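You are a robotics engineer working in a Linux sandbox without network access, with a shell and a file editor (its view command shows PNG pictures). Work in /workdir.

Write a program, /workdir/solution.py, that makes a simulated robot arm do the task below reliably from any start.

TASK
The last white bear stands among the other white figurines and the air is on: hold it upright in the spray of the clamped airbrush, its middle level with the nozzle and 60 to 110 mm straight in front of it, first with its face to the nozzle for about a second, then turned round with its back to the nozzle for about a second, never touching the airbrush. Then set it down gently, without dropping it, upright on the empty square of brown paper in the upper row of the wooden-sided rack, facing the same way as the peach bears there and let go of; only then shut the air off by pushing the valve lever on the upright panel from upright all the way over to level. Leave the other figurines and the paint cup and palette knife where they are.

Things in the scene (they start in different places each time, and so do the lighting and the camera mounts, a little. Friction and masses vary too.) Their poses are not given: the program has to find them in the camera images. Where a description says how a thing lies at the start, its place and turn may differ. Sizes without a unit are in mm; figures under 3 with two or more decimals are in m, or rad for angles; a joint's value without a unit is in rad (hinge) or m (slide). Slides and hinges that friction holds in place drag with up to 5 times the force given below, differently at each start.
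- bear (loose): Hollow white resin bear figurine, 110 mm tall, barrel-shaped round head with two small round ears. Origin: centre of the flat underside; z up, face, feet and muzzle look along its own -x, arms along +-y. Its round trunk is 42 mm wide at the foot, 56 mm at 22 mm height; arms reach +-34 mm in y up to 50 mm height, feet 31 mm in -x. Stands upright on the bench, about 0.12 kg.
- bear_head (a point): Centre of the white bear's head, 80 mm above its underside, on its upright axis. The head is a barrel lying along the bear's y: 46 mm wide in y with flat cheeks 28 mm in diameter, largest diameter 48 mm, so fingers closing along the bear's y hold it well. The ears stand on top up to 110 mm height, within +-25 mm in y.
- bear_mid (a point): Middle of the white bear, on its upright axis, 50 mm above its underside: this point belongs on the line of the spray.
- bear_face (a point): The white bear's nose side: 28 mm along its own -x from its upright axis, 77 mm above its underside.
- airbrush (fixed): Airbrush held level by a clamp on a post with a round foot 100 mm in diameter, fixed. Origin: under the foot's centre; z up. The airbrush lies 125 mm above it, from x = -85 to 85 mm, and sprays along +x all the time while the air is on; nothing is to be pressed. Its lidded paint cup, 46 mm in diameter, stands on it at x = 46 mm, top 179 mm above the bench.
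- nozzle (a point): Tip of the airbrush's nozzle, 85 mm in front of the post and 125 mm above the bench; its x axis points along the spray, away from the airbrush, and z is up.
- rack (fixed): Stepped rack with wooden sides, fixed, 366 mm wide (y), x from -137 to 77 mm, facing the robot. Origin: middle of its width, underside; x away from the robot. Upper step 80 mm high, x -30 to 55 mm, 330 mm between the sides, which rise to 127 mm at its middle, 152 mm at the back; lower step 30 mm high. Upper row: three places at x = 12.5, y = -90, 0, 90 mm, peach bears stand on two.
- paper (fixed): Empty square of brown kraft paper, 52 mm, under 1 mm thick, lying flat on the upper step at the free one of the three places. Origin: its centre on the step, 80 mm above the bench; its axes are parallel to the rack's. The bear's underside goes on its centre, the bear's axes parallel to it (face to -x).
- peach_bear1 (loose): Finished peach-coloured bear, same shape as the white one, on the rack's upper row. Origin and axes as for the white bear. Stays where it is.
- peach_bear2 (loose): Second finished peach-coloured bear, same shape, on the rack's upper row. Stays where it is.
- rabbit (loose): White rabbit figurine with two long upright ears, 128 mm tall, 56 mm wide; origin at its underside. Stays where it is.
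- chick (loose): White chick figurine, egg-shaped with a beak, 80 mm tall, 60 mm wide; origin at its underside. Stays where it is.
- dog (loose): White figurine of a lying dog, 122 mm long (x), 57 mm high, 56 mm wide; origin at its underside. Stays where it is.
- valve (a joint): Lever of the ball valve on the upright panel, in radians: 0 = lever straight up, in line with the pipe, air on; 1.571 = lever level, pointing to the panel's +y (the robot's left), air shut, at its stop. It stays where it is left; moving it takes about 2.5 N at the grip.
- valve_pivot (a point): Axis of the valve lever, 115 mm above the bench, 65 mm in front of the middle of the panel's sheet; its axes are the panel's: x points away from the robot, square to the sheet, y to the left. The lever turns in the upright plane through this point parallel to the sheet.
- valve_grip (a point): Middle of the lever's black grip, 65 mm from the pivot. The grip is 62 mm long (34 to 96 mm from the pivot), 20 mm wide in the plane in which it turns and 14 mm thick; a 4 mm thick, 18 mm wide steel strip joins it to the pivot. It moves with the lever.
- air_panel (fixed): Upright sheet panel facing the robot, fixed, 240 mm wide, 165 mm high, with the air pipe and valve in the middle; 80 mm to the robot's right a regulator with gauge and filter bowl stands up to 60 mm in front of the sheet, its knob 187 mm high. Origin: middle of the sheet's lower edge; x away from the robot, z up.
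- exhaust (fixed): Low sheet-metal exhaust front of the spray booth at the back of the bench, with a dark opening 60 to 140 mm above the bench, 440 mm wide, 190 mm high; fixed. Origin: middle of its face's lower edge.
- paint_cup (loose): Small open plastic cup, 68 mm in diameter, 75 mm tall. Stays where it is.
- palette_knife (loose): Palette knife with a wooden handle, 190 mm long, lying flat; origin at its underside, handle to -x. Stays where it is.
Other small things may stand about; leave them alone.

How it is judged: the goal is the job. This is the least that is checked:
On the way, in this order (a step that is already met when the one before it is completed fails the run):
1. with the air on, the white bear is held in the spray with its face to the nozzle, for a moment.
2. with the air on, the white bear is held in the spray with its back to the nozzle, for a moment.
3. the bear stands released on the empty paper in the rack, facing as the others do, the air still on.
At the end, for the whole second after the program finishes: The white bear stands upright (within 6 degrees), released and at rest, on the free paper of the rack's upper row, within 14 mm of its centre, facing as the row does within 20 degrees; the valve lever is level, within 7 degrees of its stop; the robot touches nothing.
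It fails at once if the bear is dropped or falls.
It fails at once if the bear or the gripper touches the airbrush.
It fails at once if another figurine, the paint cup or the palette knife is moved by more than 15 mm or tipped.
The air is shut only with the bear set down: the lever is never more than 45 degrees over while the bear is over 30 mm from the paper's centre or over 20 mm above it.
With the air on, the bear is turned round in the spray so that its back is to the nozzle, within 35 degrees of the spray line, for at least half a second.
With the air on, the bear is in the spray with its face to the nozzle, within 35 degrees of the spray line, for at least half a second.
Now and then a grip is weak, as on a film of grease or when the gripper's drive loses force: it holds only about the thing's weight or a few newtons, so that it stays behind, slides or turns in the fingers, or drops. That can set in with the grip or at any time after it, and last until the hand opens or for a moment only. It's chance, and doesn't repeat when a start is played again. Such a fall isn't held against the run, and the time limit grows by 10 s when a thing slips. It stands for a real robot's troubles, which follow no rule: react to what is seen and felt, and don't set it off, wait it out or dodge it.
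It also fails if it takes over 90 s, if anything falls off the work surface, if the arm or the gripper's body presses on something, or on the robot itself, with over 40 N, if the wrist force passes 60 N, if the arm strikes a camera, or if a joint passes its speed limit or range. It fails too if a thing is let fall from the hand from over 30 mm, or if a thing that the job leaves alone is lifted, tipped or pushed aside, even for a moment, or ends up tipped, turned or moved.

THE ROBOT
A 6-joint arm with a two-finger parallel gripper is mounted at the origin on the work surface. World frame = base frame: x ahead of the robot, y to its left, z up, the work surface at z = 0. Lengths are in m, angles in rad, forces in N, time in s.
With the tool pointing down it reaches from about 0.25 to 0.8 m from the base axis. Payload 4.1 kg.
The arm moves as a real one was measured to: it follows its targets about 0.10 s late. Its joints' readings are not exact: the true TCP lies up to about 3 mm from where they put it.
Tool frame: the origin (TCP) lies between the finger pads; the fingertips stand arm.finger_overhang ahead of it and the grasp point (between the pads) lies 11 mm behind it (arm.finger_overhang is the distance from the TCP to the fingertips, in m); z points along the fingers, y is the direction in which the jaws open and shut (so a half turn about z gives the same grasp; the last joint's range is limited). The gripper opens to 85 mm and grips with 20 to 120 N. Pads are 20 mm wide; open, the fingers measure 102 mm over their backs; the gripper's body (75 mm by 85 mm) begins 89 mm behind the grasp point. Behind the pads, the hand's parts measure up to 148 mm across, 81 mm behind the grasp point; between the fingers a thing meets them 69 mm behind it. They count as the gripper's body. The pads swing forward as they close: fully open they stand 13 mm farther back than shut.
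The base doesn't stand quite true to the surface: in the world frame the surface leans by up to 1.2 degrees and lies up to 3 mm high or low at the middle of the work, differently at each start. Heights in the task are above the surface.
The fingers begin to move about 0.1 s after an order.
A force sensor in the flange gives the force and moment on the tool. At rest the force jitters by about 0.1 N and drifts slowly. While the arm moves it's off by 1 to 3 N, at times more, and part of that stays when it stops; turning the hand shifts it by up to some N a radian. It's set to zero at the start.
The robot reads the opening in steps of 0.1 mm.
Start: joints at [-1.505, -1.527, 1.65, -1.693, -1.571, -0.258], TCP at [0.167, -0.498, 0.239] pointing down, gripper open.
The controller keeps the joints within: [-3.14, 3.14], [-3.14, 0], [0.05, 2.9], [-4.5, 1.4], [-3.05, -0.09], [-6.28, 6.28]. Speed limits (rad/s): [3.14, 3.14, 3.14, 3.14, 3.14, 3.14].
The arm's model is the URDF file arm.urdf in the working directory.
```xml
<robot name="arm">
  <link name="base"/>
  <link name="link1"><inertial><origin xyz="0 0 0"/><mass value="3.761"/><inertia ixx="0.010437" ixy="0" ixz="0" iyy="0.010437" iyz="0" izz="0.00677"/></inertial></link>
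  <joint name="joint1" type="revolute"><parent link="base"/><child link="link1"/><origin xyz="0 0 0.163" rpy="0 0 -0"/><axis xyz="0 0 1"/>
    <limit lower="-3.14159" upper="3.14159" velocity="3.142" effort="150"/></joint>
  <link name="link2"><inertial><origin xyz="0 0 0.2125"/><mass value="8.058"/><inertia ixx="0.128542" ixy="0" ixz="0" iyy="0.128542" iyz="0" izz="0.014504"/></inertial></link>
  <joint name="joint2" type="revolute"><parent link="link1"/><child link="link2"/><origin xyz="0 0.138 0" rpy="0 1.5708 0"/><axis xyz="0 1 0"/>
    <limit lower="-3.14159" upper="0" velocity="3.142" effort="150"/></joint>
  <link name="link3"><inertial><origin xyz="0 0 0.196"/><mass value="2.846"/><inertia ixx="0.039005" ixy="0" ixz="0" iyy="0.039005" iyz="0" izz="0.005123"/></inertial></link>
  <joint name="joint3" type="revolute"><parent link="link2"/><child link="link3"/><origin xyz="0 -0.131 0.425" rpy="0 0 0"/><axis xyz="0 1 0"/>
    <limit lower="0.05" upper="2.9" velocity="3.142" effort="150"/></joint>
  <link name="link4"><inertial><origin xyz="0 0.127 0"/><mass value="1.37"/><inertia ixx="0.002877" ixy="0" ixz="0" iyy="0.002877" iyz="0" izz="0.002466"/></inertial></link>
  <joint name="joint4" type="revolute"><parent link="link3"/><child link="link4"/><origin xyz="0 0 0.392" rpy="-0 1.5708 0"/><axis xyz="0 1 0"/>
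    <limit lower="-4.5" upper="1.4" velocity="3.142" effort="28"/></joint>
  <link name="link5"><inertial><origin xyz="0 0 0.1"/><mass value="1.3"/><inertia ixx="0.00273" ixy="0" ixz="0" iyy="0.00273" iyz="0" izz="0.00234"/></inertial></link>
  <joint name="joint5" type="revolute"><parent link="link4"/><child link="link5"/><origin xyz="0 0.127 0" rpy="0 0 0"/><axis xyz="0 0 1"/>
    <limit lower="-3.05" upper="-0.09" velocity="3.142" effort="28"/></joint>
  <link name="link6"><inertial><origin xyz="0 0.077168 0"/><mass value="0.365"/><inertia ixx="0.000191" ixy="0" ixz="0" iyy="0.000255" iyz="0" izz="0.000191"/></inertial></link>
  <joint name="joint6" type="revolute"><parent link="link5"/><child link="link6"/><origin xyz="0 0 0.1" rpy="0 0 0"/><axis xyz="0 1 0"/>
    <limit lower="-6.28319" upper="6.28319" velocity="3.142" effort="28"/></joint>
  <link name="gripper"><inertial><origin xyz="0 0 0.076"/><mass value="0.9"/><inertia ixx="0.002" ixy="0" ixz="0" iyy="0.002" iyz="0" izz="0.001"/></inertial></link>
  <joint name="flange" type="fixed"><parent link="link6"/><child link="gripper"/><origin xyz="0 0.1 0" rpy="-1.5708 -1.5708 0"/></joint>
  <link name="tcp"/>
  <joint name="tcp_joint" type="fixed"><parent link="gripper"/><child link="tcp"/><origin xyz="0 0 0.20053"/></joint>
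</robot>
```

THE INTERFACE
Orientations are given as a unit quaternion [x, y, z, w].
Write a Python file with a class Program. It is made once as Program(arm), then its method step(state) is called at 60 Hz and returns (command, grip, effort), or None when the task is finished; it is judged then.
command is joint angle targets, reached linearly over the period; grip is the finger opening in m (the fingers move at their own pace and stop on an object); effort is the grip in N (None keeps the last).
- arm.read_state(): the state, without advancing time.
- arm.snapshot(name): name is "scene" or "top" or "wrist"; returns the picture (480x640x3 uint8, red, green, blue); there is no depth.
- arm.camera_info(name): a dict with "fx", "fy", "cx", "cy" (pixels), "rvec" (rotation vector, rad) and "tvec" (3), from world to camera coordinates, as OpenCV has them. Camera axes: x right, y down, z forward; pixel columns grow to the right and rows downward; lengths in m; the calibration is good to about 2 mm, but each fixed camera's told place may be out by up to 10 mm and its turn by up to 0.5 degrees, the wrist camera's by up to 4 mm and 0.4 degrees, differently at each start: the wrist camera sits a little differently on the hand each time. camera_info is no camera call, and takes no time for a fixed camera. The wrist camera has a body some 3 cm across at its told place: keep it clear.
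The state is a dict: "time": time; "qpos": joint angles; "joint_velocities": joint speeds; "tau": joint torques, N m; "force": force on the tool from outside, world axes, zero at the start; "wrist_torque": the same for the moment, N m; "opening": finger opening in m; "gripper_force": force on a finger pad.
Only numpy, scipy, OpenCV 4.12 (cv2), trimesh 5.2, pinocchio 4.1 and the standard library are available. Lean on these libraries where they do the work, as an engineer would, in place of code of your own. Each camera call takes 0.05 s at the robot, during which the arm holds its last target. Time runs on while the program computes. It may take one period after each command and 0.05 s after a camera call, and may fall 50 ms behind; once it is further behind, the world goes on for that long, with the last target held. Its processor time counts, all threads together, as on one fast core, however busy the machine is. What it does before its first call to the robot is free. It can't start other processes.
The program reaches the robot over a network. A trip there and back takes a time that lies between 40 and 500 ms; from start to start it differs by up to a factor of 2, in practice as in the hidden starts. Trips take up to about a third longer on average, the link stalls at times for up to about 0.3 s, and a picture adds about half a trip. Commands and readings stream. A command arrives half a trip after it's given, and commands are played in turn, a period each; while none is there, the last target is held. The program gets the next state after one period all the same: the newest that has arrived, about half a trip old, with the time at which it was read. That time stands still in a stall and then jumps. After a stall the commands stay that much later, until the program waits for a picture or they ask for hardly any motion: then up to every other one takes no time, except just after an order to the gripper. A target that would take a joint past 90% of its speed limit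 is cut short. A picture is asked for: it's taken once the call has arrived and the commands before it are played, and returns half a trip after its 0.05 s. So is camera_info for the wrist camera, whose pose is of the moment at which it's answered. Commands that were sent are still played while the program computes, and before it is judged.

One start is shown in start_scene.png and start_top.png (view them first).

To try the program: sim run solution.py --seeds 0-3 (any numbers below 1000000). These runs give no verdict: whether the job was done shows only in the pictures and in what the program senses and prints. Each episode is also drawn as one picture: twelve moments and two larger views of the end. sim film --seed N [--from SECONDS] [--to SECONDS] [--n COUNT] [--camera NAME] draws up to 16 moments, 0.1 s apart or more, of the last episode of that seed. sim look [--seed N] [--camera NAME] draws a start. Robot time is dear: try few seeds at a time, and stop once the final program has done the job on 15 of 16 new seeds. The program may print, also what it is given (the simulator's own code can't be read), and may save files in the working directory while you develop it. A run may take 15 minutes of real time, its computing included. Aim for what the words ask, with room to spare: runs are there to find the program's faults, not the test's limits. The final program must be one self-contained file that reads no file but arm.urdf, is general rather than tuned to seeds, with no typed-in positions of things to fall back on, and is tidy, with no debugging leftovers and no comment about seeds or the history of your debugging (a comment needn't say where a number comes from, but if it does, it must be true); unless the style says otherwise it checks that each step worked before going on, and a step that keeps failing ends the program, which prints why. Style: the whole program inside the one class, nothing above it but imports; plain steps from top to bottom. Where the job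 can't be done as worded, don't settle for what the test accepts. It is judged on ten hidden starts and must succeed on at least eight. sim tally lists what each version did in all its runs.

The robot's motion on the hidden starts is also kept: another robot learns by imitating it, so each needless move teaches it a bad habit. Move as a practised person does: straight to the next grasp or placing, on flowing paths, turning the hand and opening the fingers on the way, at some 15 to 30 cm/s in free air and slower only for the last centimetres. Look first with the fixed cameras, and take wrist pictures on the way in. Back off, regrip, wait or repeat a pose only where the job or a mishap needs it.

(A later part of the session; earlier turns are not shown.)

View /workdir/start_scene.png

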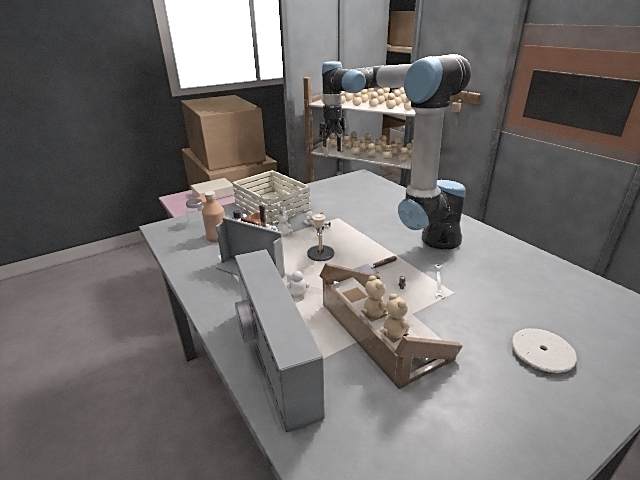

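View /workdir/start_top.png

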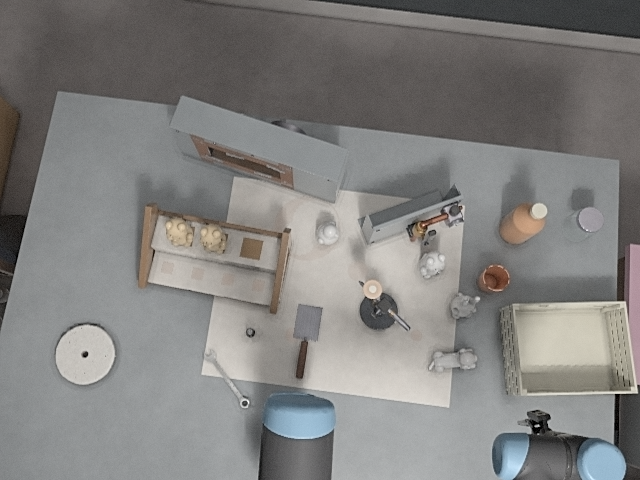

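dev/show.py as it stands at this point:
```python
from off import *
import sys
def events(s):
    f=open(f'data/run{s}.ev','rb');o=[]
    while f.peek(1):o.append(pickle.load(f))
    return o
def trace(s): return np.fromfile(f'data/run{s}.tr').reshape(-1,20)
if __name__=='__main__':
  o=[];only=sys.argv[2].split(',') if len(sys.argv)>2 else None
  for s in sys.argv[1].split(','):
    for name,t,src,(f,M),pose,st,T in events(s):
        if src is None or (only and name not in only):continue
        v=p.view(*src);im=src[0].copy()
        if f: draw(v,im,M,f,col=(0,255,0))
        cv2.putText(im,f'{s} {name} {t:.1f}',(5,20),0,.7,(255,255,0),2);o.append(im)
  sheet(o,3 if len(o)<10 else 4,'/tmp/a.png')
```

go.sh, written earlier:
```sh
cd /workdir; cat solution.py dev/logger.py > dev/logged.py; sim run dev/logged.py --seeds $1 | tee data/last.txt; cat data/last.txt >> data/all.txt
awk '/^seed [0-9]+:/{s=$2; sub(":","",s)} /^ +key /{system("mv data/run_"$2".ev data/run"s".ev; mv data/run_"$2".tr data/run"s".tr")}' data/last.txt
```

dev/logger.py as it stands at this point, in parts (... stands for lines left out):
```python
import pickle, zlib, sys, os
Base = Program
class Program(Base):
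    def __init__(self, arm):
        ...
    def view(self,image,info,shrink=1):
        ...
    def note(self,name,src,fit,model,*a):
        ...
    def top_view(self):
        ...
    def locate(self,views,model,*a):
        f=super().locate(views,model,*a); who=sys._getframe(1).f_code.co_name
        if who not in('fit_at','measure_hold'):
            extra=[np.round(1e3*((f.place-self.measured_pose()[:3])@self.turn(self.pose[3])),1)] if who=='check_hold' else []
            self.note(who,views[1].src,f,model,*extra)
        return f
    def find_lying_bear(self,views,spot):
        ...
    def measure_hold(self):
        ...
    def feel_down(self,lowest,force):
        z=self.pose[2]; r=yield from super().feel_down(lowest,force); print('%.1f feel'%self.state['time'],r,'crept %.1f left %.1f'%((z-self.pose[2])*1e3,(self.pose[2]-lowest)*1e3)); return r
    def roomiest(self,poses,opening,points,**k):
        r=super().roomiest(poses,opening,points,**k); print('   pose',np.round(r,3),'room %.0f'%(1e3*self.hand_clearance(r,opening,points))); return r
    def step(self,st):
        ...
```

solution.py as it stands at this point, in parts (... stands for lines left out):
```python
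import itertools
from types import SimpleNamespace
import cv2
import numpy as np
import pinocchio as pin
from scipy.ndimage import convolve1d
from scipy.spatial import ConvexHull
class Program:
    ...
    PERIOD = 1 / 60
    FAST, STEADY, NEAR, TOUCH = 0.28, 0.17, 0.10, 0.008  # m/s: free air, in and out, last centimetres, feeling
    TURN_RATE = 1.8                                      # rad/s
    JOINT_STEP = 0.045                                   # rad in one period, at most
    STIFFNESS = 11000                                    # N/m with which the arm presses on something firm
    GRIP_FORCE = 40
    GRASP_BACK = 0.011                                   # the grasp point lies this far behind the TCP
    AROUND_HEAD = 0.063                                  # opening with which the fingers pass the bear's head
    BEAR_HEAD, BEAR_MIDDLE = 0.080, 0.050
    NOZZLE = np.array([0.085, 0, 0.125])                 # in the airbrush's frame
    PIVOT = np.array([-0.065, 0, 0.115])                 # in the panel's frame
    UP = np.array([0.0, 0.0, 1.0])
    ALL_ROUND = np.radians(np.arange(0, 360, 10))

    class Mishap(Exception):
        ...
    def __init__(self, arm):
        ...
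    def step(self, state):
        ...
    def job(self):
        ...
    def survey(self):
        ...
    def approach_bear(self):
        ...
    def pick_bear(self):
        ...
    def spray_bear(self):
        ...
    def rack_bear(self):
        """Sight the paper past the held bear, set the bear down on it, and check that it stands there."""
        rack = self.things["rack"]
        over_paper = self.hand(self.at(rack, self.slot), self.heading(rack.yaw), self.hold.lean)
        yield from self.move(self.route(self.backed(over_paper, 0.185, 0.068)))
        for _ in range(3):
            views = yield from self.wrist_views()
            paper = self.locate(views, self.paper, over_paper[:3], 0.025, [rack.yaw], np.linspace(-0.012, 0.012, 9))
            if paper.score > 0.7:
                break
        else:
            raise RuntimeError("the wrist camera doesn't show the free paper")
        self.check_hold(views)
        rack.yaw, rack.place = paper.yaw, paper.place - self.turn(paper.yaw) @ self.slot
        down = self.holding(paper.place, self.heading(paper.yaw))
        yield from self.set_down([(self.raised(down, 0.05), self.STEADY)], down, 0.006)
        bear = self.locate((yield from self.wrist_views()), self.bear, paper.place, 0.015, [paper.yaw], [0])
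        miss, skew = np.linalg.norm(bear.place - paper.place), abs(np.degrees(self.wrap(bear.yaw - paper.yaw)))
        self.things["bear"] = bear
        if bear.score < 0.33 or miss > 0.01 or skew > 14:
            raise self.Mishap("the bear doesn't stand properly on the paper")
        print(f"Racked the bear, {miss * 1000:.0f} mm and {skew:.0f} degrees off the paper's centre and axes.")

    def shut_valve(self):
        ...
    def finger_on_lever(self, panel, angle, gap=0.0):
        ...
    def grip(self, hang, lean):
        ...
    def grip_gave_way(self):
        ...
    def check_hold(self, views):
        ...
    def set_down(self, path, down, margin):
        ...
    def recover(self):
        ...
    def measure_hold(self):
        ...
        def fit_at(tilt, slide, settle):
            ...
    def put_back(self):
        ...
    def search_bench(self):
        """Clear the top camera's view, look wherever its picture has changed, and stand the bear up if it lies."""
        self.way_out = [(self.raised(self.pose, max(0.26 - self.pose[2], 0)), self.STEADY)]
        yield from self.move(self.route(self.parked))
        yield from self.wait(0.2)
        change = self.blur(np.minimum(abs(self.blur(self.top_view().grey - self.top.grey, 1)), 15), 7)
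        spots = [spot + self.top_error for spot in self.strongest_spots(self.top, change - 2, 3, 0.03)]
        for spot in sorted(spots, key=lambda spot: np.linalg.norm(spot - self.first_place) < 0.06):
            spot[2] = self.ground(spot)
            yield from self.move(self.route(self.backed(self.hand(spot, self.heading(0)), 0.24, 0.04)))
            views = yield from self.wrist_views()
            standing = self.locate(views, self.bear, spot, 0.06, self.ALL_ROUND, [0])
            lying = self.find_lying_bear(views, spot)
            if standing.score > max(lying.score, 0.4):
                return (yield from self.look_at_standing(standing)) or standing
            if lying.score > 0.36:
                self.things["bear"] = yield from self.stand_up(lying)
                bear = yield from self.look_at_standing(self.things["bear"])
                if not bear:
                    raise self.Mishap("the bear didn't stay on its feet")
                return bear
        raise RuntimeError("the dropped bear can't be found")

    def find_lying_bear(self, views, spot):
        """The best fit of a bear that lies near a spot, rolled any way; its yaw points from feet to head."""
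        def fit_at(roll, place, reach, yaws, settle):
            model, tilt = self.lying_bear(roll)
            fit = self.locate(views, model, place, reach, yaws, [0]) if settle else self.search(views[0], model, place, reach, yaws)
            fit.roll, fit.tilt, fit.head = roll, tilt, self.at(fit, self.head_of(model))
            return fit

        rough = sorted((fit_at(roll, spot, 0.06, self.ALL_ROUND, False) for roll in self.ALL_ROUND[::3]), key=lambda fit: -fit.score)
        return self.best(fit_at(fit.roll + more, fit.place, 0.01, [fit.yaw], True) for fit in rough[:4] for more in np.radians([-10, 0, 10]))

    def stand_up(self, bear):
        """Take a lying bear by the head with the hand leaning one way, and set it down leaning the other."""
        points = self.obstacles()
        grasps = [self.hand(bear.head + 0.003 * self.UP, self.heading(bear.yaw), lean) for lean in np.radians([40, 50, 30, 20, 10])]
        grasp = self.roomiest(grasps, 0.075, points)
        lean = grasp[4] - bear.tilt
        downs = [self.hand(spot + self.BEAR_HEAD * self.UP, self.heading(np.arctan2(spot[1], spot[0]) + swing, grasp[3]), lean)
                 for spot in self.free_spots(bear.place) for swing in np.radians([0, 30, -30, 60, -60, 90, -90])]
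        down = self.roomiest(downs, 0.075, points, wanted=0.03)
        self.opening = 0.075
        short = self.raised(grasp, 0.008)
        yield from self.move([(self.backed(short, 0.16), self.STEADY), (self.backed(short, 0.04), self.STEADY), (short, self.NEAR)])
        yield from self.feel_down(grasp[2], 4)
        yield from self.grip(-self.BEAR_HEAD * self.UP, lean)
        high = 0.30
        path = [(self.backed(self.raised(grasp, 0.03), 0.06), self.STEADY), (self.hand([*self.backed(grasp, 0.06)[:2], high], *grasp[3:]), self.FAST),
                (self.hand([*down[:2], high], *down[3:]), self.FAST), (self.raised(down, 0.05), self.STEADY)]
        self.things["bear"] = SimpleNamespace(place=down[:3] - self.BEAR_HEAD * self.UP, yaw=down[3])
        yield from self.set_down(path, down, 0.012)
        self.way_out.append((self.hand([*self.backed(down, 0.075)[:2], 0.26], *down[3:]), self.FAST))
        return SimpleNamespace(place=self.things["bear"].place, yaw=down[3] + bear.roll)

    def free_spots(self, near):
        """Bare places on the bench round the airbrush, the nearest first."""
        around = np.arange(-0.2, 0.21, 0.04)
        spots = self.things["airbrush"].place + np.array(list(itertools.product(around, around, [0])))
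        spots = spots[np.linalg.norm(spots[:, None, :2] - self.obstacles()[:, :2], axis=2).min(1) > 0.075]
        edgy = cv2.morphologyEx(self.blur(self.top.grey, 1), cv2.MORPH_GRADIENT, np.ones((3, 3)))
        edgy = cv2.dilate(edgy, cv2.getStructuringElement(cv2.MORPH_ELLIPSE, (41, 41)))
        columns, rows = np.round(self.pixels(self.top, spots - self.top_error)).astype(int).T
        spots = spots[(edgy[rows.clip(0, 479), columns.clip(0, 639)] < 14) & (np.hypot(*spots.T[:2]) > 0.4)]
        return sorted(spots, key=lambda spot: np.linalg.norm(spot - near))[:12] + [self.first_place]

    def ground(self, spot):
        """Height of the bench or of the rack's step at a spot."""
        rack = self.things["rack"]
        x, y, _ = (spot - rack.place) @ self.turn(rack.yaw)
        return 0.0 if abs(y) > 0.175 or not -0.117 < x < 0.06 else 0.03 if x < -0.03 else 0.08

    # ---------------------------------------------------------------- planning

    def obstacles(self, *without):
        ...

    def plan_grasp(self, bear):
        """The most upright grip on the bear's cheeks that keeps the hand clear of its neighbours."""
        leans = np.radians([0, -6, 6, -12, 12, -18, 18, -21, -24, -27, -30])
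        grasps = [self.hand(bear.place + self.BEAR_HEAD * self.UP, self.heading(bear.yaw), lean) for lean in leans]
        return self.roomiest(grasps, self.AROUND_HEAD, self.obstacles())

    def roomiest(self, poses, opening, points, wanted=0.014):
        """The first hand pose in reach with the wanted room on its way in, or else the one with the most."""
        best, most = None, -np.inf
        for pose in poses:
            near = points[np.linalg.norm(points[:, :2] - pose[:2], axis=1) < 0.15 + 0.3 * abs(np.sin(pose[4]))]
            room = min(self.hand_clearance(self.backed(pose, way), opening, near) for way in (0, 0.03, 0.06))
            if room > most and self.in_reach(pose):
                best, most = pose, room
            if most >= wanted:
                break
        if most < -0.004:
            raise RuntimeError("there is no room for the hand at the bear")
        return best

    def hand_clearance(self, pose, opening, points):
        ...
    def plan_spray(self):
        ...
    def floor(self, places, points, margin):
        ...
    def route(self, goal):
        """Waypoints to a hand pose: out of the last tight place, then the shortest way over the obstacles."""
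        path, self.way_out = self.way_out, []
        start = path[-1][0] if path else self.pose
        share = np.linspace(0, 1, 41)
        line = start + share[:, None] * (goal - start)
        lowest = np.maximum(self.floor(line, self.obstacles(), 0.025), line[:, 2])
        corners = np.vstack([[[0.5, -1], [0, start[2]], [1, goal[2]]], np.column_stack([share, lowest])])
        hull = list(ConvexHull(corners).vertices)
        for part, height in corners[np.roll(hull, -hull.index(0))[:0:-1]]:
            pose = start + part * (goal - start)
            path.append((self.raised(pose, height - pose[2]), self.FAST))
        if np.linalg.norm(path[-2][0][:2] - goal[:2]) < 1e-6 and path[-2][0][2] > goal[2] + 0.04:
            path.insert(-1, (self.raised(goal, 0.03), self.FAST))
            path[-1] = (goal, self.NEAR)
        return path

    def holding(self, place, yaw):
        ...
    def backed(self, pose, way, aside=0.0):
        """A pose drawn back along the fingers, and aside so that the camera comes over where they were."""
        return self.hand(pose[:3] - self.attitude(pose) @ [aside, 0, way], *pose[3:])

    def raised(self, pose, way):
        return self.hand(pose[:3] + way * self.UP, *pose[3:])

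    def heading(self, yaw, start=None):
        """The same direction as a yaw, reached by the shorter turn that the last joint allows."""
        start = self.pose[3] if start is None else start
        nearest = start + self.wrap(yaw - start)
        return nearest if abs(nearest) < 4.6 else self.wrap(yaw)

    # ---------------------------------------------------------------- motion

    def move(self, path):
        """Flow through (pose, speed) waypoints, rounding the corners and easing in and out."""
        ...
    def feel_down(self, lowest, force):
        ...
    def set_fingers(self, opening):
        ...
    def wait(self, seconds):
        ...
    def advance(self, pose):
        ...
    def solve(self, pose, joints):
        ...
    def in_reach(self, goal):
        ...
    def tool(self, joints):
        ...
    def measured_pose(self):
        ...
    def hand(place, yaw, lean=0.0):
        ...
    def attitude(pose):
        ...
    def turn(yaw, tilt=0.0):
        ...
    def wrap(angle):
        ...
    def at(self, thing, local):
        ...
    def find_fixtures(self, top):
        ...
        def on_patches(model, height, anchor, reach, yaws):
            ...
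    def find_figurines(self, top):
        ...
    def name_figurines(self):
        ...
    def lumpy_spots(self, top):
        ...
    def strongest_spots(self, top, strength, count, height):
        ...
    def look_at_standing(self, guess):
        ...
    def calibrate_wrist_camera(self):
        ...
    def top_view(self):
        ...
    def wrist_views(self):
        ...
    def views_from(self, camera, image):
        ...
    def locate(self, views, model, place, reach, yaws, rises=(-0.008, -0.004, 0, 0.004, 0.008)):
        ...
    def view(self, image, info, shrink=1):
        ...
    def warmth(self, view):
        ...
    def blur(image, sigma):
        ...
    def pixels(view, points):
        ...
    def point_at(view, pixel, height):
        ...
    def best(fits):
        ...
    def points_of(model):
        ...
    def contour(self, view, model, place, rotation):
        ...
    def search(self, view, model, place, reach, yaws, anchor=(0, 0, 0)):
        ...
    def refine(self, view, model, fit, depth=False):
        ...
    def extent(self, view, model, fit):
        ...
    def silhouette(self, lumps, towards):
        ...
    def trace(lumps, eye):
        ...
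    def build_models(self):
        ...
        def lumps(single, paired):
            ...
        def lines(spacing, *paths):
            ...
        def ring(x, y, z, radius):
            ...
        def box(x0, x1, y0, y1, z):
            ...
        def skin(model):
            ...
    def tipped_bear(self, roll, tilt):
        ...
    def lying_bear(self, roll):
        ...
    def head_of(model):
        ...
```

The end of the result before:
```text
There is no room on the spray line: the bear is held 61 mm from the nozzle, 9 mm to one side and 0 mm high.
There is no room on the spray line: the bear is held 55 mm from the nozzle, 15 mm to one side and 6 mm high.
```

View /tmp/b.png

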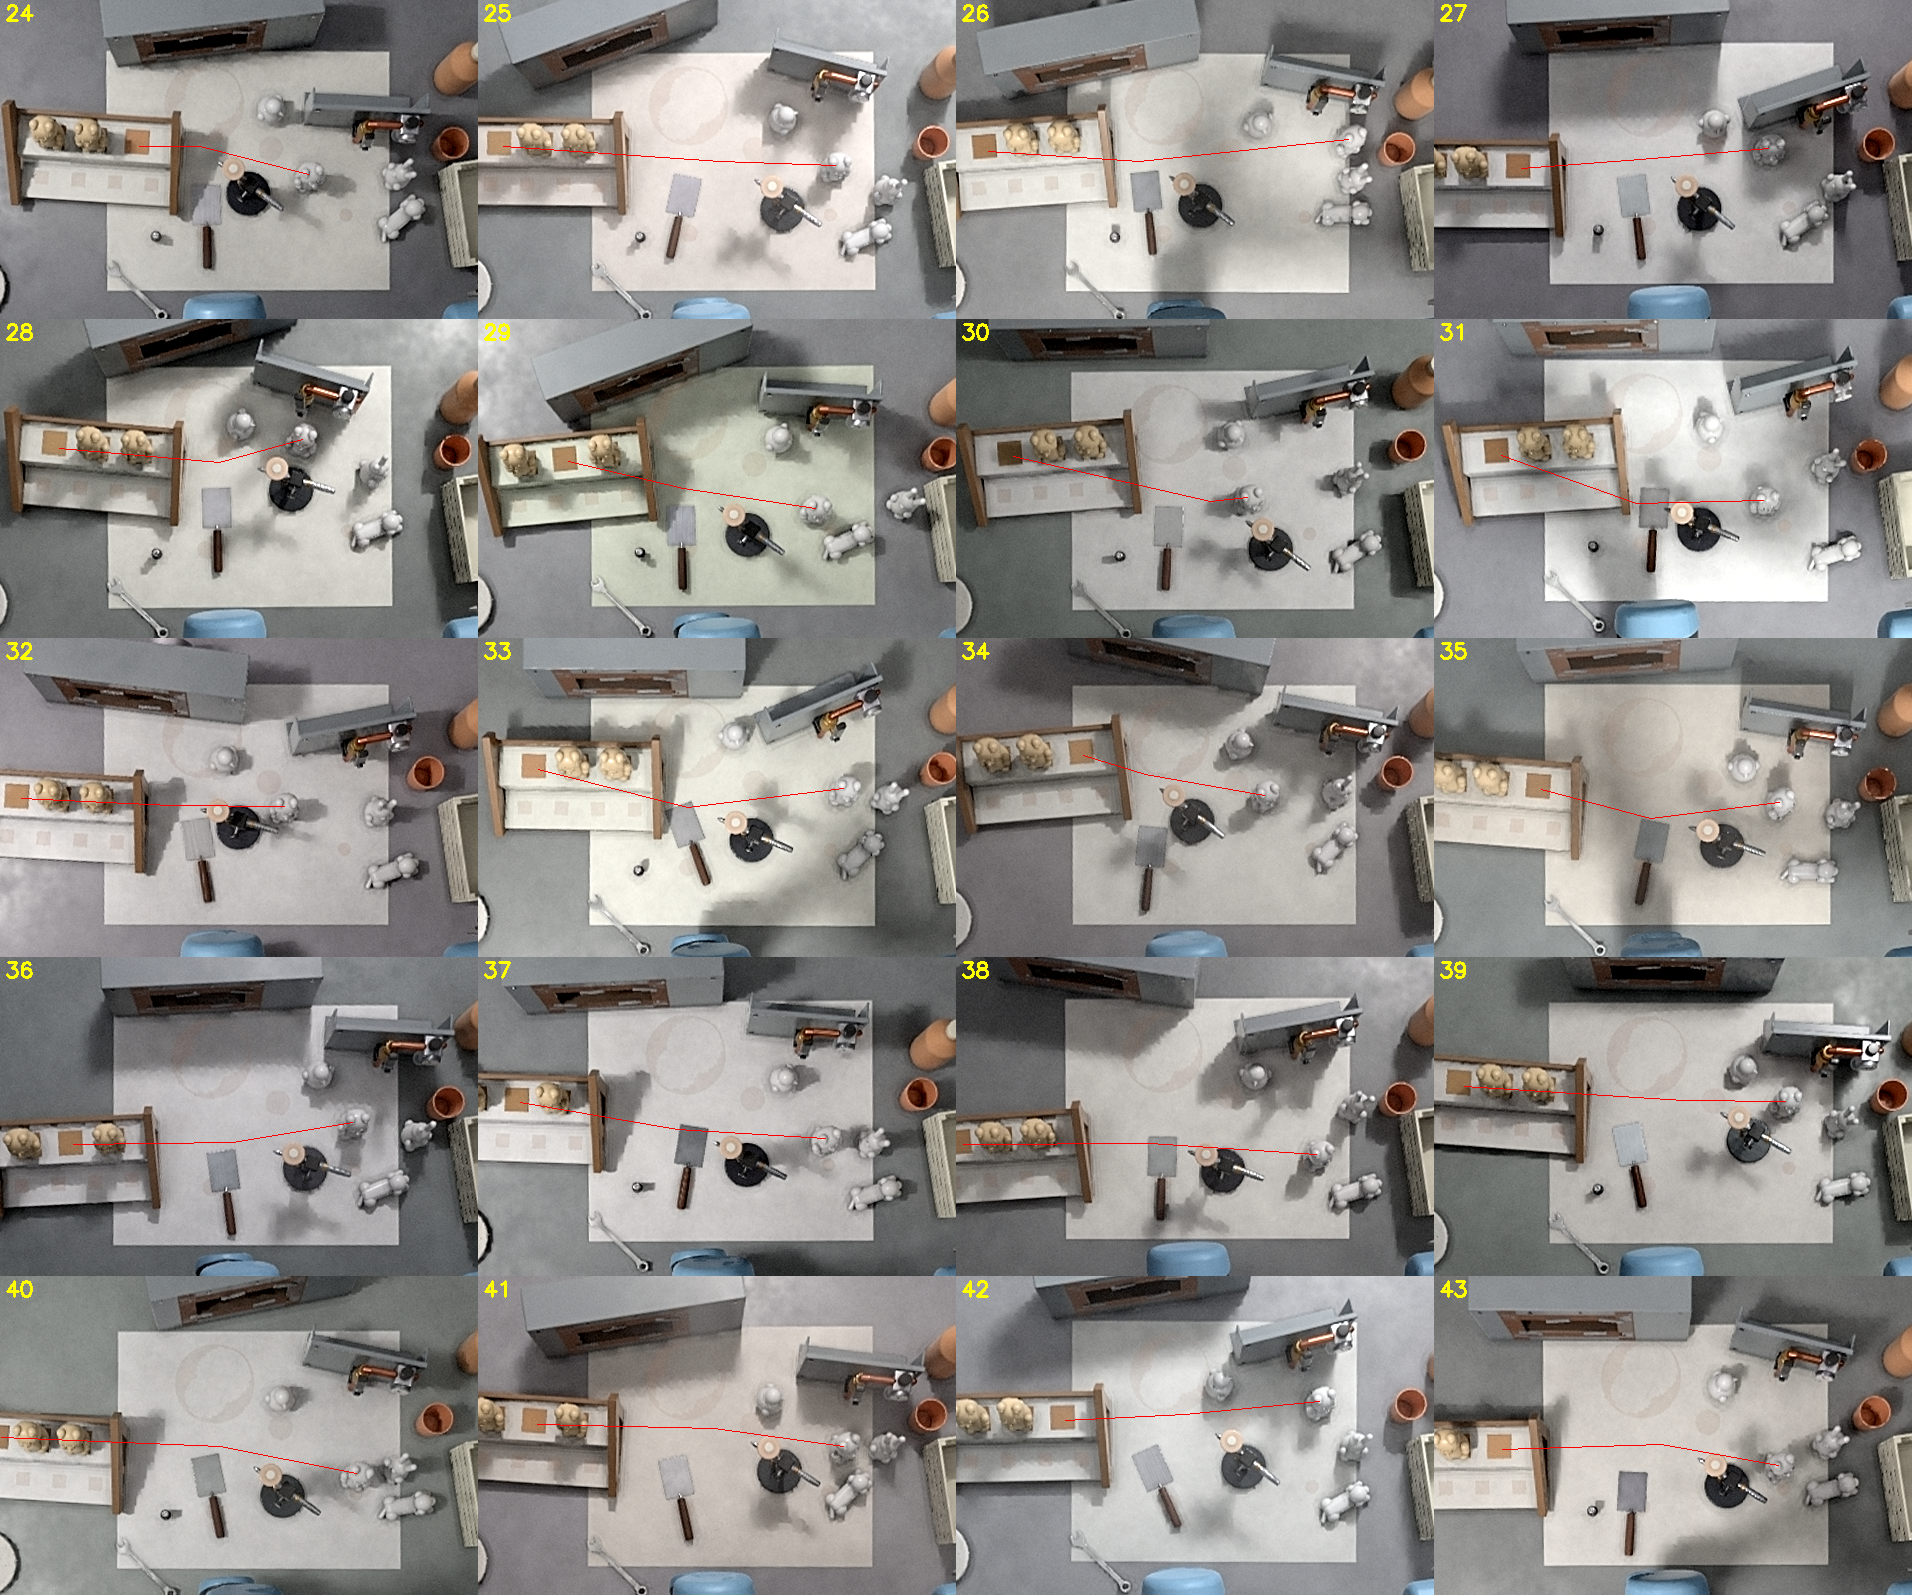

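```bash
cd /workdir; cp solution.py dev/v2.py; cat > /tmp/ed.py <<'E'
s=open('solution.py').read()
def rep(a,b):
    global s
    assert s.count(a)==1,a
    s=s.replace(a,b)
rep('''        yield from self.set_down([(self.raised(down, 0.05), self.STEADY)], down, 0.006)
        bear = self.locate((yield from self.wrist_views()), self.bear, paper.place, 0.015, [paper.yaw], [0])
        miss, skew = np.linalg.norm(bear.place - paper.place), abs(np.degrees(self.wrap(bear.yaw - paper.yaw)))
        self.things["bear"] = bear
        if bear.score < 0.33 or miss > 0.01 or skew > 14:
''','''        yield from self.set_down([(self.raised(down, 0.05), self.STEADY)], down, 0.006)
        felt = paper.place + (self.pose[2] - down[2]) * self.UP
        bear = self.locate((yield from self.wrist_views()), self.bear, felt, 0.015, [paper.yaw], [0])
        miss, skew = np.linalg.norm(bear.place - felt), abs(np.degrees(self.wrap(bear.yaw - paper.yaw)))
        self.things["bear"] = bear
        if bear.score < 0.33 or miss > 0.01 or skew > 14:
''')
rep('''        self.way_out = [(self.raised(self.pose, max(0.26 - self.pose[2], 0)), self.STEADY)]
        yield from self.move(self.route(self.parked))
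''','''        lost = self.pose[:2]
        self.way_out = [(self.at_height(self.pose, max(0.26, self.pose[2])), self.STEADY)]
        yield from self.move(self.route(self.parked))
''')
rep('''key=lambda spot: np.linalg.norm(spot - self.first_place) < 0.06):''','''key=lambda spot: np.linalg.norm(spot[:2] - lost)):''')
a=s.index('    def stand_up(');b=s.index('    def free_spots(')
s=s[:a]+'''    def stand_up(self, bear):
        """Take a lying bear by the head with the hand leaning one way, and set it down leaning the other.

        Where the hand has no room to lean, the bear is first laid in the open.
        """
        points, spots = self.obstacles(), self.free_spots(bear.place)

        def in_the_open(height, lean):
            poses = [self.hand(spot + height * self.UP, self.heading(np.arctan2(spot[1], spot[0]) + np.pi * (lean > 0) + swing), lean)
                     for spot in spots for swing in np.radians([0, 30, -30, 60, -60, 90, -90])]
            return self.roomiest(poses, self.AROUND_LYING, points, wanted=0.03)

        leans = np.radians([40, 50, 30, 20, 10, 0, -12, -24])
        grasps = [self.hand(bear.head + 0.003 * self.UP, self.heading(bear.yaw), lean) for lean in leans]
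        grasp = self.roomiest(grasps, self.AROUND_LYING, points, wanted=0.008)
        if grasp[4] <= 0:
            cramped, grasp = grasp, in_the_open(grasp[2] - bear.place[2], leans[0])
            yield from self.shift_lying(cramped, self.hand(grasp[:3], grasp[3], cramped[4]), bear.tilt)
        down = in_the_open(self.BEAR_HEAD, grasp[4] - bear.tilt)
        yield from self.shift_lying(grasp, down, bear.tilt)
        self.way_out.append((self.at_height(self.backed(down, 0.075), 0.26), self.FAST))
        return SimpleNamespace(place=self.pose[:3] - self.BEAR_HEAD * self.UP, yaw=down[3] + bear.roll)

    def shift_lying(self, grasp, down, tilt):
        """Grip a lying bear's head, leaving room under the fingers for their swing, and put it down elsewhere."""
        self.opening = self.AROUND_LYING
        way_in = [(self.backed(grasp, 0.16), self.STEADY), (self.backed(grasp, 0.04), self.STEADY), (grasp, self.NEAR)]
        yield from self.move(self.way_out + way_in)
        yield from self.feel_down(grasp[2] - 0.008, 4)
        yield from self.move([(self.raised(self.pose, 0.008), self.NEAR)])
        yield from self.grip(-self.BEAR_HEAD * self.UP, grasp[4] - tilt)
        lifted = self.backed(self.raised(grasp, 0.03), 0.06)
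        path = [(lifted, self.STEADY), (self.at_height(lifted, 0.3), self.FAST),
                (self.at_height(down, 0.3), self.FAST), (self.raised(down, 0.05), self.STEADY)]
        yield from self.set_down(path, down, 0.012)

'''+s[b:]
rep('''    AROUND_HEAD = 0.063                                  # opening with which the fingers pass the bear's head
''','''    AROUND_HEAD, AROUND_LYING = 0.063, 0.075             # openings for the head of a standing and of a lying bear
''')
rep('''    def heading(self, yaw, start=None):
        """The same direction as a yaw, reached by the shorter turn that the last joint allows."""
        start = self.pose[3] if start is None else start
        nearest = start + self.wrap(yaw - start)
''','''    def at_height(self, pose, height):
        return self.raised(pose, height - pose[2])

    def heading(self, yaw):
        """The same direction as a yaw, reached by the shorter turn that the last joint allows."""
        nearest = self.pose[3] + self.wrap(yaw - self.pose[3])
''')
rep('''            pose = start + part * (goal - start)
            path.append((self.raised(pose, height - pose[2]), self.FAST))
''','''            path.append((self.at_height(start + part * (goal - start), height), self.FAST))
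''')
open('solution.py','w').write(s)
E
python3 /tmp/ed.py; bash dev/go.sh 5 "(3.6,0.5,0.06)"
```

```text
seed 5: stopped at 45.55 s: the arm or the gripper's body pressed on something with over 40 N (gripper body on valve_c2) (45.55 s, 3.22 s of it while the program computed)
  peaks (forces smoothed over 0.04 s; joint_speed as a share of its limit): {'wrist_N': 42.63, 'joint_speed': 0.65}
       pose [ 0.49  -0.254  0.08  -0.065  0.   ] room 15
    3.4 look_at_standing [0.47 [ 495 -254    0] 3.3]
       pose [ 0.495 -0.254  0.08   0.058  0.   ] room 20
    5.5 check_hold [0.56 [ 493 -253   -6] 3.7] [ -2.6   0.7 -86.4]
    8.6 check_hold [0.61 [454  51  73] 69.2] [ -3.    0.9 -88.6]
    Sprayed the face.
    Mishap: the grip gave way
    measure_hold inf namespace(hang=array([-0.00280133,  0.00082614, -0.08751452]), lean=np.float64(0.0), width=0.044000000000000004, sightings=2, firm=False)
    Mishap: the grip gave way
    17.2 search_bench [0.35 [495  47   0] 199.3]
    17.2 lying [0.37 [474  54   0] 153.5] [150.  98.]
       pose [ 0.449  0.066  0.031  2.679 -0.419] room 6
       pose [ 0.495 -0.254  0.031 -2.568  0.698] room 34
    21.9 feel False crept 8.1 left -0.1
    Mishap: the fingers didn't take hold of the bear's head
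    31.6 search_bench [0.35 [499  54   0] 189.5]
    31.6 lying [0.55 [501  73   0] 73.6] [50. 92.]
       pose [ 0.509  0.1    0.029  1.285 -0.209] room 12
       pose [ 0.495 -0.254  0.029 -2.568  0.698] room 34
    35.8 feel False crept 8.1 left -0.1
    44.7 feel True crept 17.4 left 14.6
       pose [ 0.495 -0.254  0.08   0.574 -0.908] room 39
```

```bash
cd /workdir/dev; python3 show.py 5 top,search_bench,lying; cd ..; sim film --seed 5 --from 18 --to 46 --n 16
```

View /tmp/a.png

```text
picture: /workdir/pics/part_1_5.png
```

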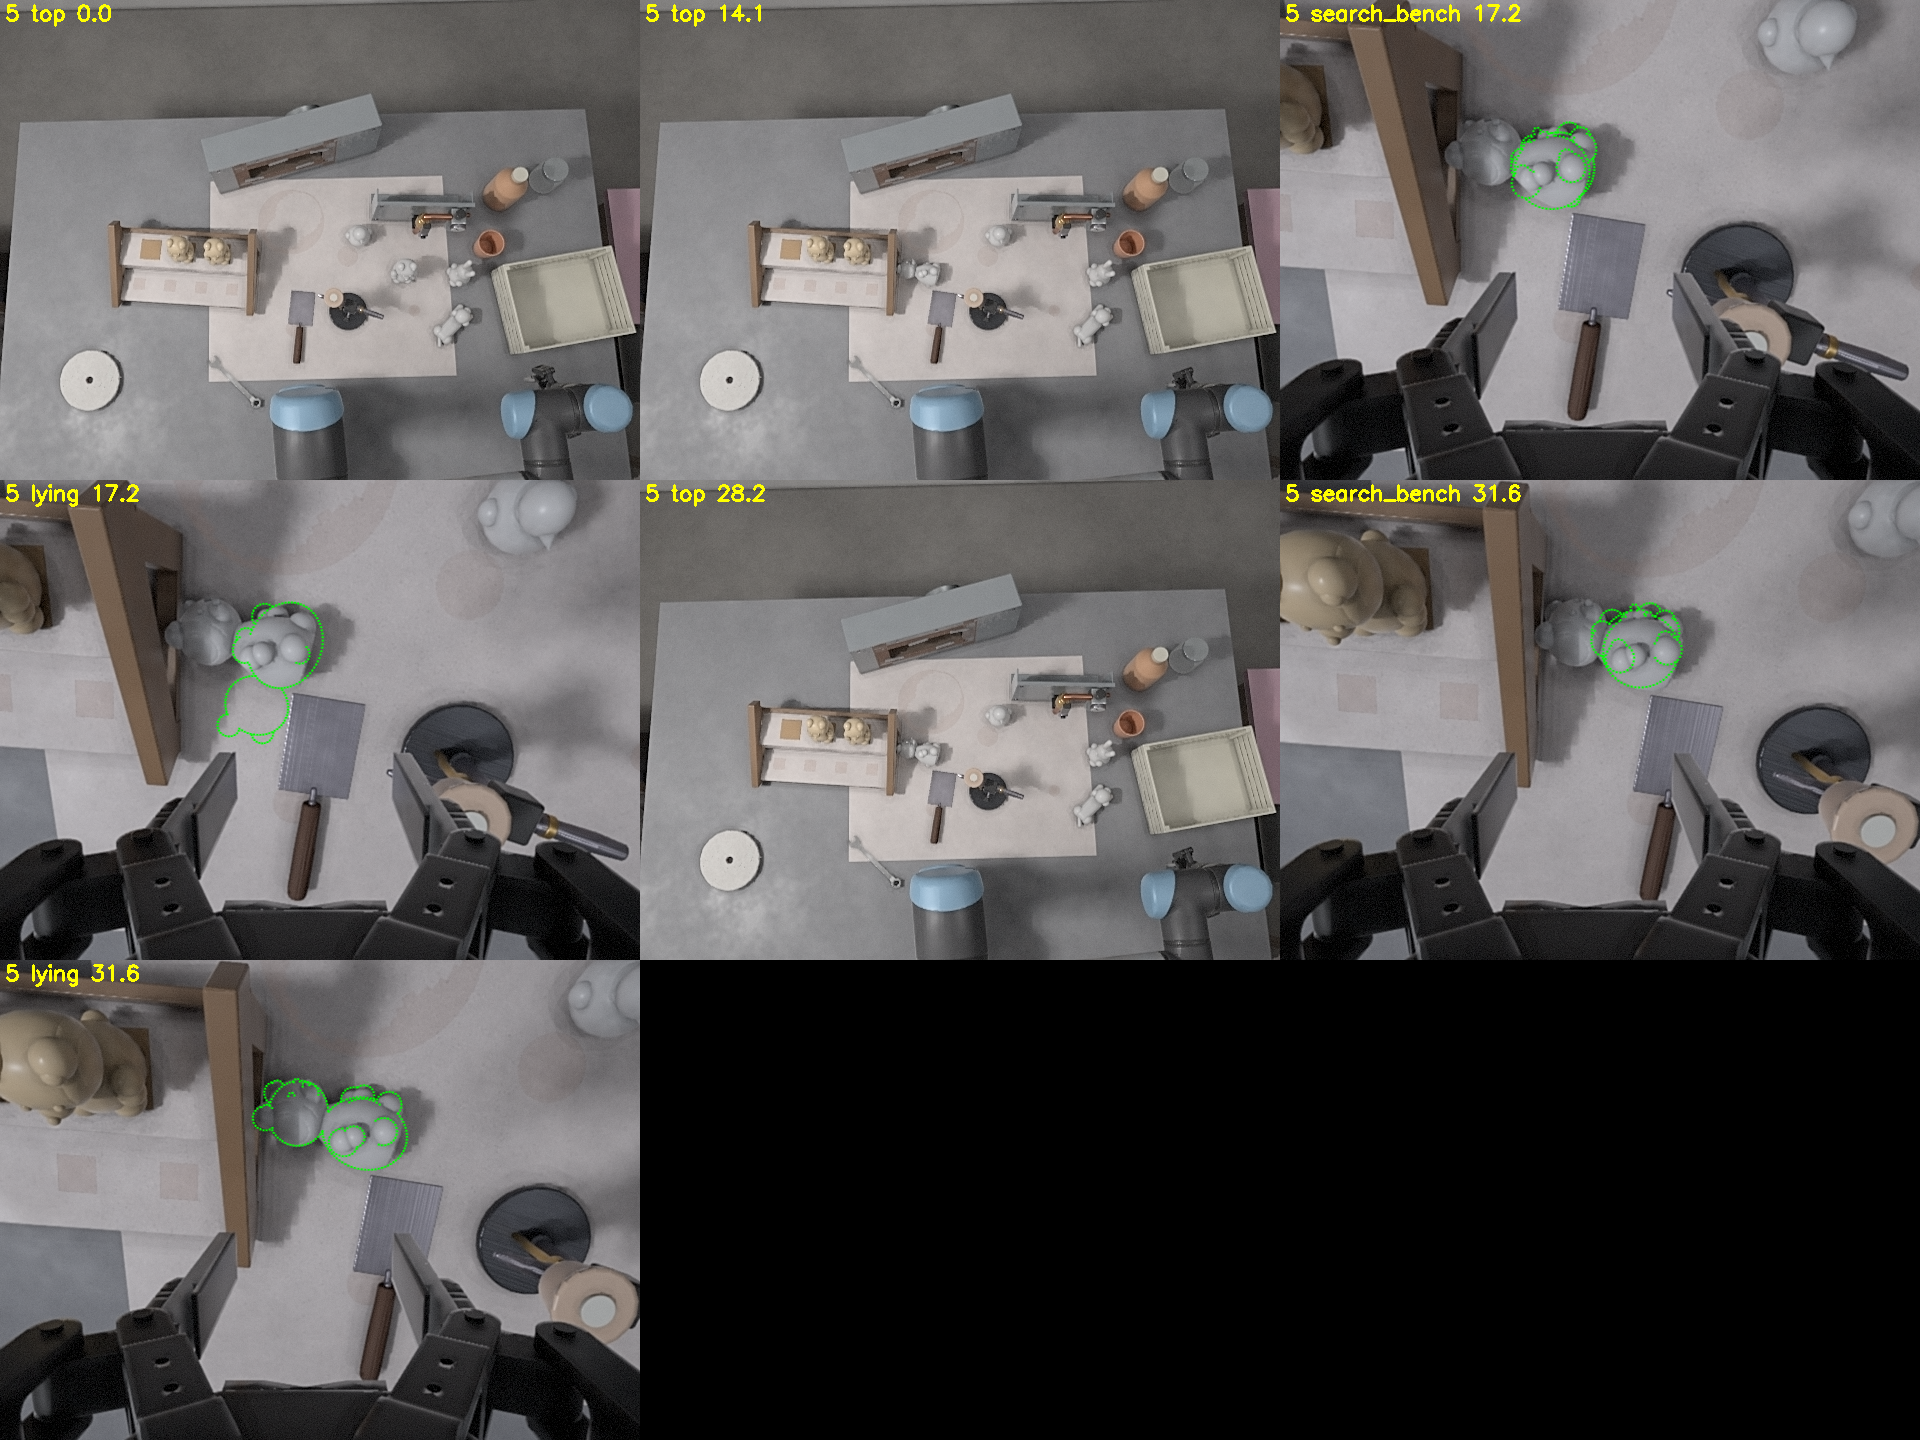

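```bash
cd /workdir/dev; cp ../data/run5.ev ../data/run905.ev; cat > t21.py <<'E'
from show import *
E=events(905)
tops=[p.view(*e[2]) for e in E if e[0]=='top'];p.top=tops[0]
L=[e for e in E if e[0]=='lying'];p.things=L[0][6];p.find_fixtures(p.top);p.things=L[0][6];p.top_error=np.array([.004,0,0]);p.first_place=np.array([.495,-.254,0])
for top,e in zip(tops[1:],L):
    change = p.blur(np.minimum(abs(p.blur(top.grey - p.top.grey, 1)), 15), 7)
    spots=[s+p.top_error for s in p.strongest_spots(p.top, change - 2, 3, 0.03)];print(np.round(spots,3))
    spot=min(spots,key=lambda s:np.linalg.norm(s[:2]-[.454,.05]))
    V=[p.view(*e[2],k) for k in(3,1)]
    R=[]
    t=time.time()
    for roll in p.ALL_ROUND[::3]:
        M,tilt=p.lying_bear(roll);f=p.search(V[0],M,spot,.06,p.ALL_ROUND);R.append((f,M,roll))
    print(time.time()-t)
    for f,M,roll in R:
        g=p.locate(V,M,f.place,.01,[f.yaw],[0]);print(round(np.degrees(roll)),'%.2f'%f.score,f.place.round(3),round(np.degrees(f.yaw)),'%.2f'%g.score)
print(p.free_spots(spot))
edgy = cv2.morphologyEx(p.blur(p.top.grey, 1), cv2.MORPH_GRADIENT, np.ones((3, 3)))
cv2.imwrite('/tmp/a.png',cv2.resize(np.clip(edgy*8,0,255).astype('u1'),None,fx=2,fy=2))
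E
OMP_NUM_THREADS=1 python3 t21.py
```

View /tmp/a.png

```text
[[ 0.502 -0.316  0.   ]
 [ 0.497  0.016  0.   ]
 [ 0.5    0.084  0.   ]]
0.6485481262207031
0 0.34 [0.524 0.054 0.   ] 10 0.23
30 0.28 [0.474 0.042 0.   ] 140 0.18
60 0.35 [0.474 0.066 0.   ] 150 0.23
90 0.38 [0.522 0.036 0.   ] 340 0.27
120 0.35 [0.471 0.051 0.   ] 150 0.30
150 0.41 [0.471 0.051 0.   ] 160 0.37
180 0.40 [0.469 0.054 0.   ] 160 0.31
210 0.37 [0.471 0.054 0.   ] 160 0.30
240 0.34 [0.464 0.011 0.   ] 190 0.20
270 0.38 [0.52  0.038 0.   ] 340 0.25
300 0.33 [0.513 0.044 0.   ] 70 0.22
330 0.31 [0.471 0.053 0.   ] 160 0.24
[[ 0.502 -0.316  0.   ]
 [ 0.497  0.016  0.   ]
 [ 0.5    0.084  0.   ]]
0.9696869850158691
0 0.33 [0.471 0.057 0.   ] 160 0.27
30 0.34 [0.516 0.028 0.   ] 310 0.22
60 0.37 [0.502 0.07  0.   ] 70 0.53
90 0.40 [0.524 0.042 0.   ] 350 0.27
120 0.40 [0.464 0.057 0.   ] 340 0.26
150 0.48 [0.471 0.058 0.   ] 160 0.40
180 0.47 [0.471 0.058 0.   ] 160 0.42
210 0.44 [ 0.471  0.058 -0.   ] 160 0.30
240 0.42 [0.471 0.057 0.   ] 160 0.30
270 0.38 [0.474 0.064 0.   ] 150 0.28
300 0.36 [0.471 0.06  0.   ] 160 0.26
330 0.36 [0.474 0.057 0.   ] 160 0.27
[array([ 0.5146, -0.0279, -0.    ]), array([ 0.5546, -0.0279, -0.    ]), array([ 0.5146, -0.0679, -0.    ]), array([ 0.495, -0.254,  0.   ])]
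```

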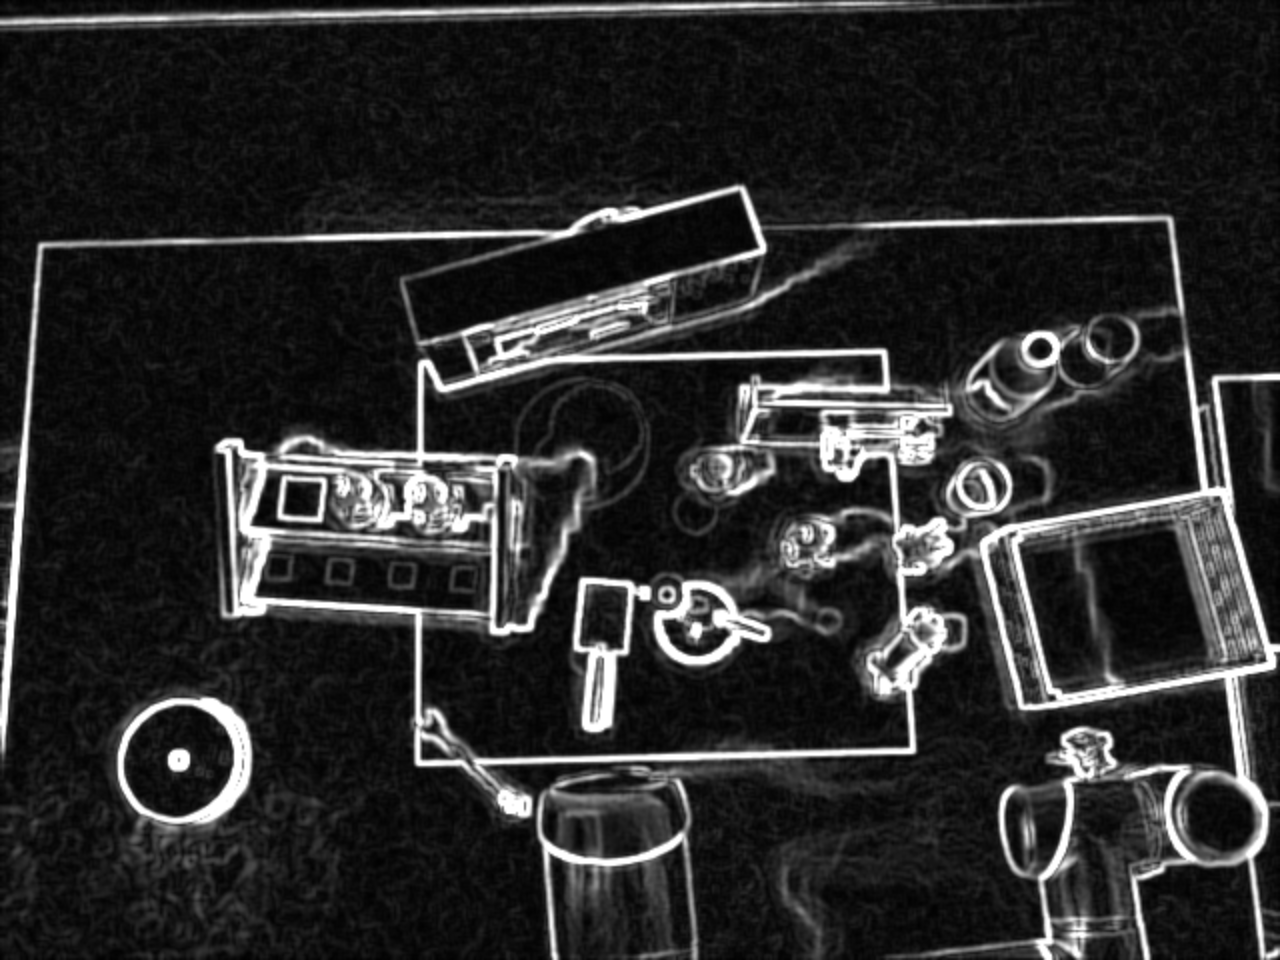

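```bash
cd /workdir; cat > /tmp/ed.py <<'E'
s=open('solution.py').read()
def rep(a,b):
    global s
    assert s.count(a)==1,a
    s=s.replace(a,b)
a=s.index('    def find_lying_bear(');b=s.index('    def stand_up(')
s=s[:a]+'''    def find_lying_bear(self, views, spot):
        """The best fit of a bear that lies near a spot, rolled any way; its yaw points from feet to head."""
        rolls = self.ALL_ROUND[::3]

        def settle(roll, rough):
            model, tilt = self.lying_bear(roll)
            fit = self.locate(views, model, rough.place, 0.008, [rough.yaw], [0])
            fit.roll, fit.tilt, fit.head = roll, tilt, self.at(fit, self.head_of(model))
            return fit

        models, fits = [self.lying_bear(roll)[0] for roll in rolls], []
        for yaws in np.split(self.ALL_ROUND, 9):
            rough = [self.search(views[0], model, spot, 0.06, yaws) for model in models]
            fits += [settle(rolls[i], rough[i]) for i in np.argsort([fit.score for fit in rough])[-2:]]
        fits.sort(key=lambda fit: -fit.score)
        fit = self.best(settle(roll, fit) for fit in fits[:2] for roll in rolls)
        return self.best(settle(fit.roll + more, fit) for more in np.radians([-10, 0, 10]))

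'''+s[b:]
rep('''        def in_the_open(height, lean):
            poses = [self.hand(spot + height * self.UP, self.heading(np.arctan2(spot[1], spot[0]) + np.pi * (lean > 0) + swing), lean)
                     for spot in spots for swing in np.radians([0, 30, -30, 60, -60, 90, -90])]
            return self.roomiest(poses, self.AROUND_LYING, points, wanted=0.03)
''','''        def in_the_open(height, lean, *other_leans):
            poses = [self.hand(spot + height * self.UP, self.heading(np.arctan2(spot[1], spot[0]) + swing), lean)
                     for spot in spots for swing in np.radians([0, 30, -30, 60, -60, 90, -90]) + np.pi * (lean > 0)]
            return self.roomiest(poses, self.AROUND_LYING, points, 0.025, other_leans)
''')
rep("self.AROUND_LYING, points, wanted=0.008)","self.AROUND_LYING, points, 0.008)")
rep("in_the_open(grasp[2] - bear.place[2], leans[0])","in_the_open(grasp[2] - bear.place[2], leans[0], grasp[4])")
rep('''self.AROUND_HEAD, self.obstacles())''','''self.AROUND_HEAD, self.obstacles(), 0.014)''')
rep('''    def roomiest(self, poses, opening, points, wanted=0.014):''','''    def roomiest(self, poses, opening, points, wanted, other_leans=()):''')
rep('''            room = min(self.hand_clearance(self.backed(pose, way), opening, near) for way in (0, 0.03, 0.06))
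''','''            room = min(self.hand_clearance(self.backed(self.hand(pose[:3], pose[3], lean), way), opening, near)
                       for lean in (pose[4], *other_leans) for way in (0, 0.035, 0.07))
''')
rep('''(rows.clip(0, 479)''' if 0 else '''< 14) & (np.hypot(*spots.T[:2]) > 0.4)]''','''< 20) & (np.hypot(*spots.T[:2]) > 0.4)]''')
open('solution.py','w').write(s)
l=open('dev/logger.py').read()
l=l.replace("def roomiest(self,poses,opening,points,**k):","def roomiest(self,poses,opening,points,*k):").replace("points,**k);","points,*k);").replace("('fit_at','measure_hold')","('fit_at','settle','measure_hold')")
open('dev/logger.py','w').write(l)
E
python3 /tmp/ed.py; cd dev; cat > t21.py <<'E'
from show import *
E=events(905)
tops=[p.view(*e[2]) for e in E if e[0]=='top'];p.top=tops[0]
L=[e for e in E if e[0]=='lying'];p.find_fixtures(p.top);p.things=L[0][6];p.top_error=np.array([.004,0,0]);p.first_place=np.array([.495,-.254,0])
for e in L:
  for spot in ([.497,.016,0],[.5,.084,0]):
    V=[p.view(*e[2],k) for k in(3,1)];t=time.time();f=p.find_lying_bear(V,np.array(spot));print(time.time()-t,f)
print(np.round(p.free_spots(f.place),3))
E
OMP_NUM_THREADS=1 python3 t21.py
```

```text
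1.7871067523956299 namespace(score=np.float32(0.5027141), place=array([ 0.5003,  0.073 , -0.    ]), yaw=np.float64(1.2764460762170216), roll=np.float64(0.8726646259971647), tilt=np.float64(1.6057029118347832), head=array([0.5088, 0.0997, 0.0264]))
1.6260759830474854 namespace(score=np.float32(0.5027802), place=array([ 0.5003,  0.0731, -0.    ]), yaw=np.float64(1.2787183449638424), roll=np.float64(0.8726646259971647), tilt=np.float64(1.6057029118347832), head=array([0.5087, 0.0998, 0.0264]))
1.3780195713043213 namespace(score=np.float32(0.5481761), place=array([0.5007, 0.0731, 0.    ]), yaw=np.float64(1.2862701954499616), roll=np.float64(0.8726646259971647), tilt=np.float64(1.6057029118347832), head=array([0.5089, 0.0999, 0.0264]))
1.4129419326782227 namespace(score=np.float32(0.54793066), place=array([ 0.5007,  0.0732, -0.    ]), yaw=np.float64(1.2861590091596593), roll=np.float64(0.8726646259971647), tilt=np.float64(1.6057029118347832), head=array([0.509 , 0.0999, 0.0264]))
[[ 0.515 -0.028 -0.   ]
 [ 0.555 -0.028 -0.   ]
 [ 0.515 -0.068 -0.   ]
 [ 0.495 -0.254  0.   ]]
```

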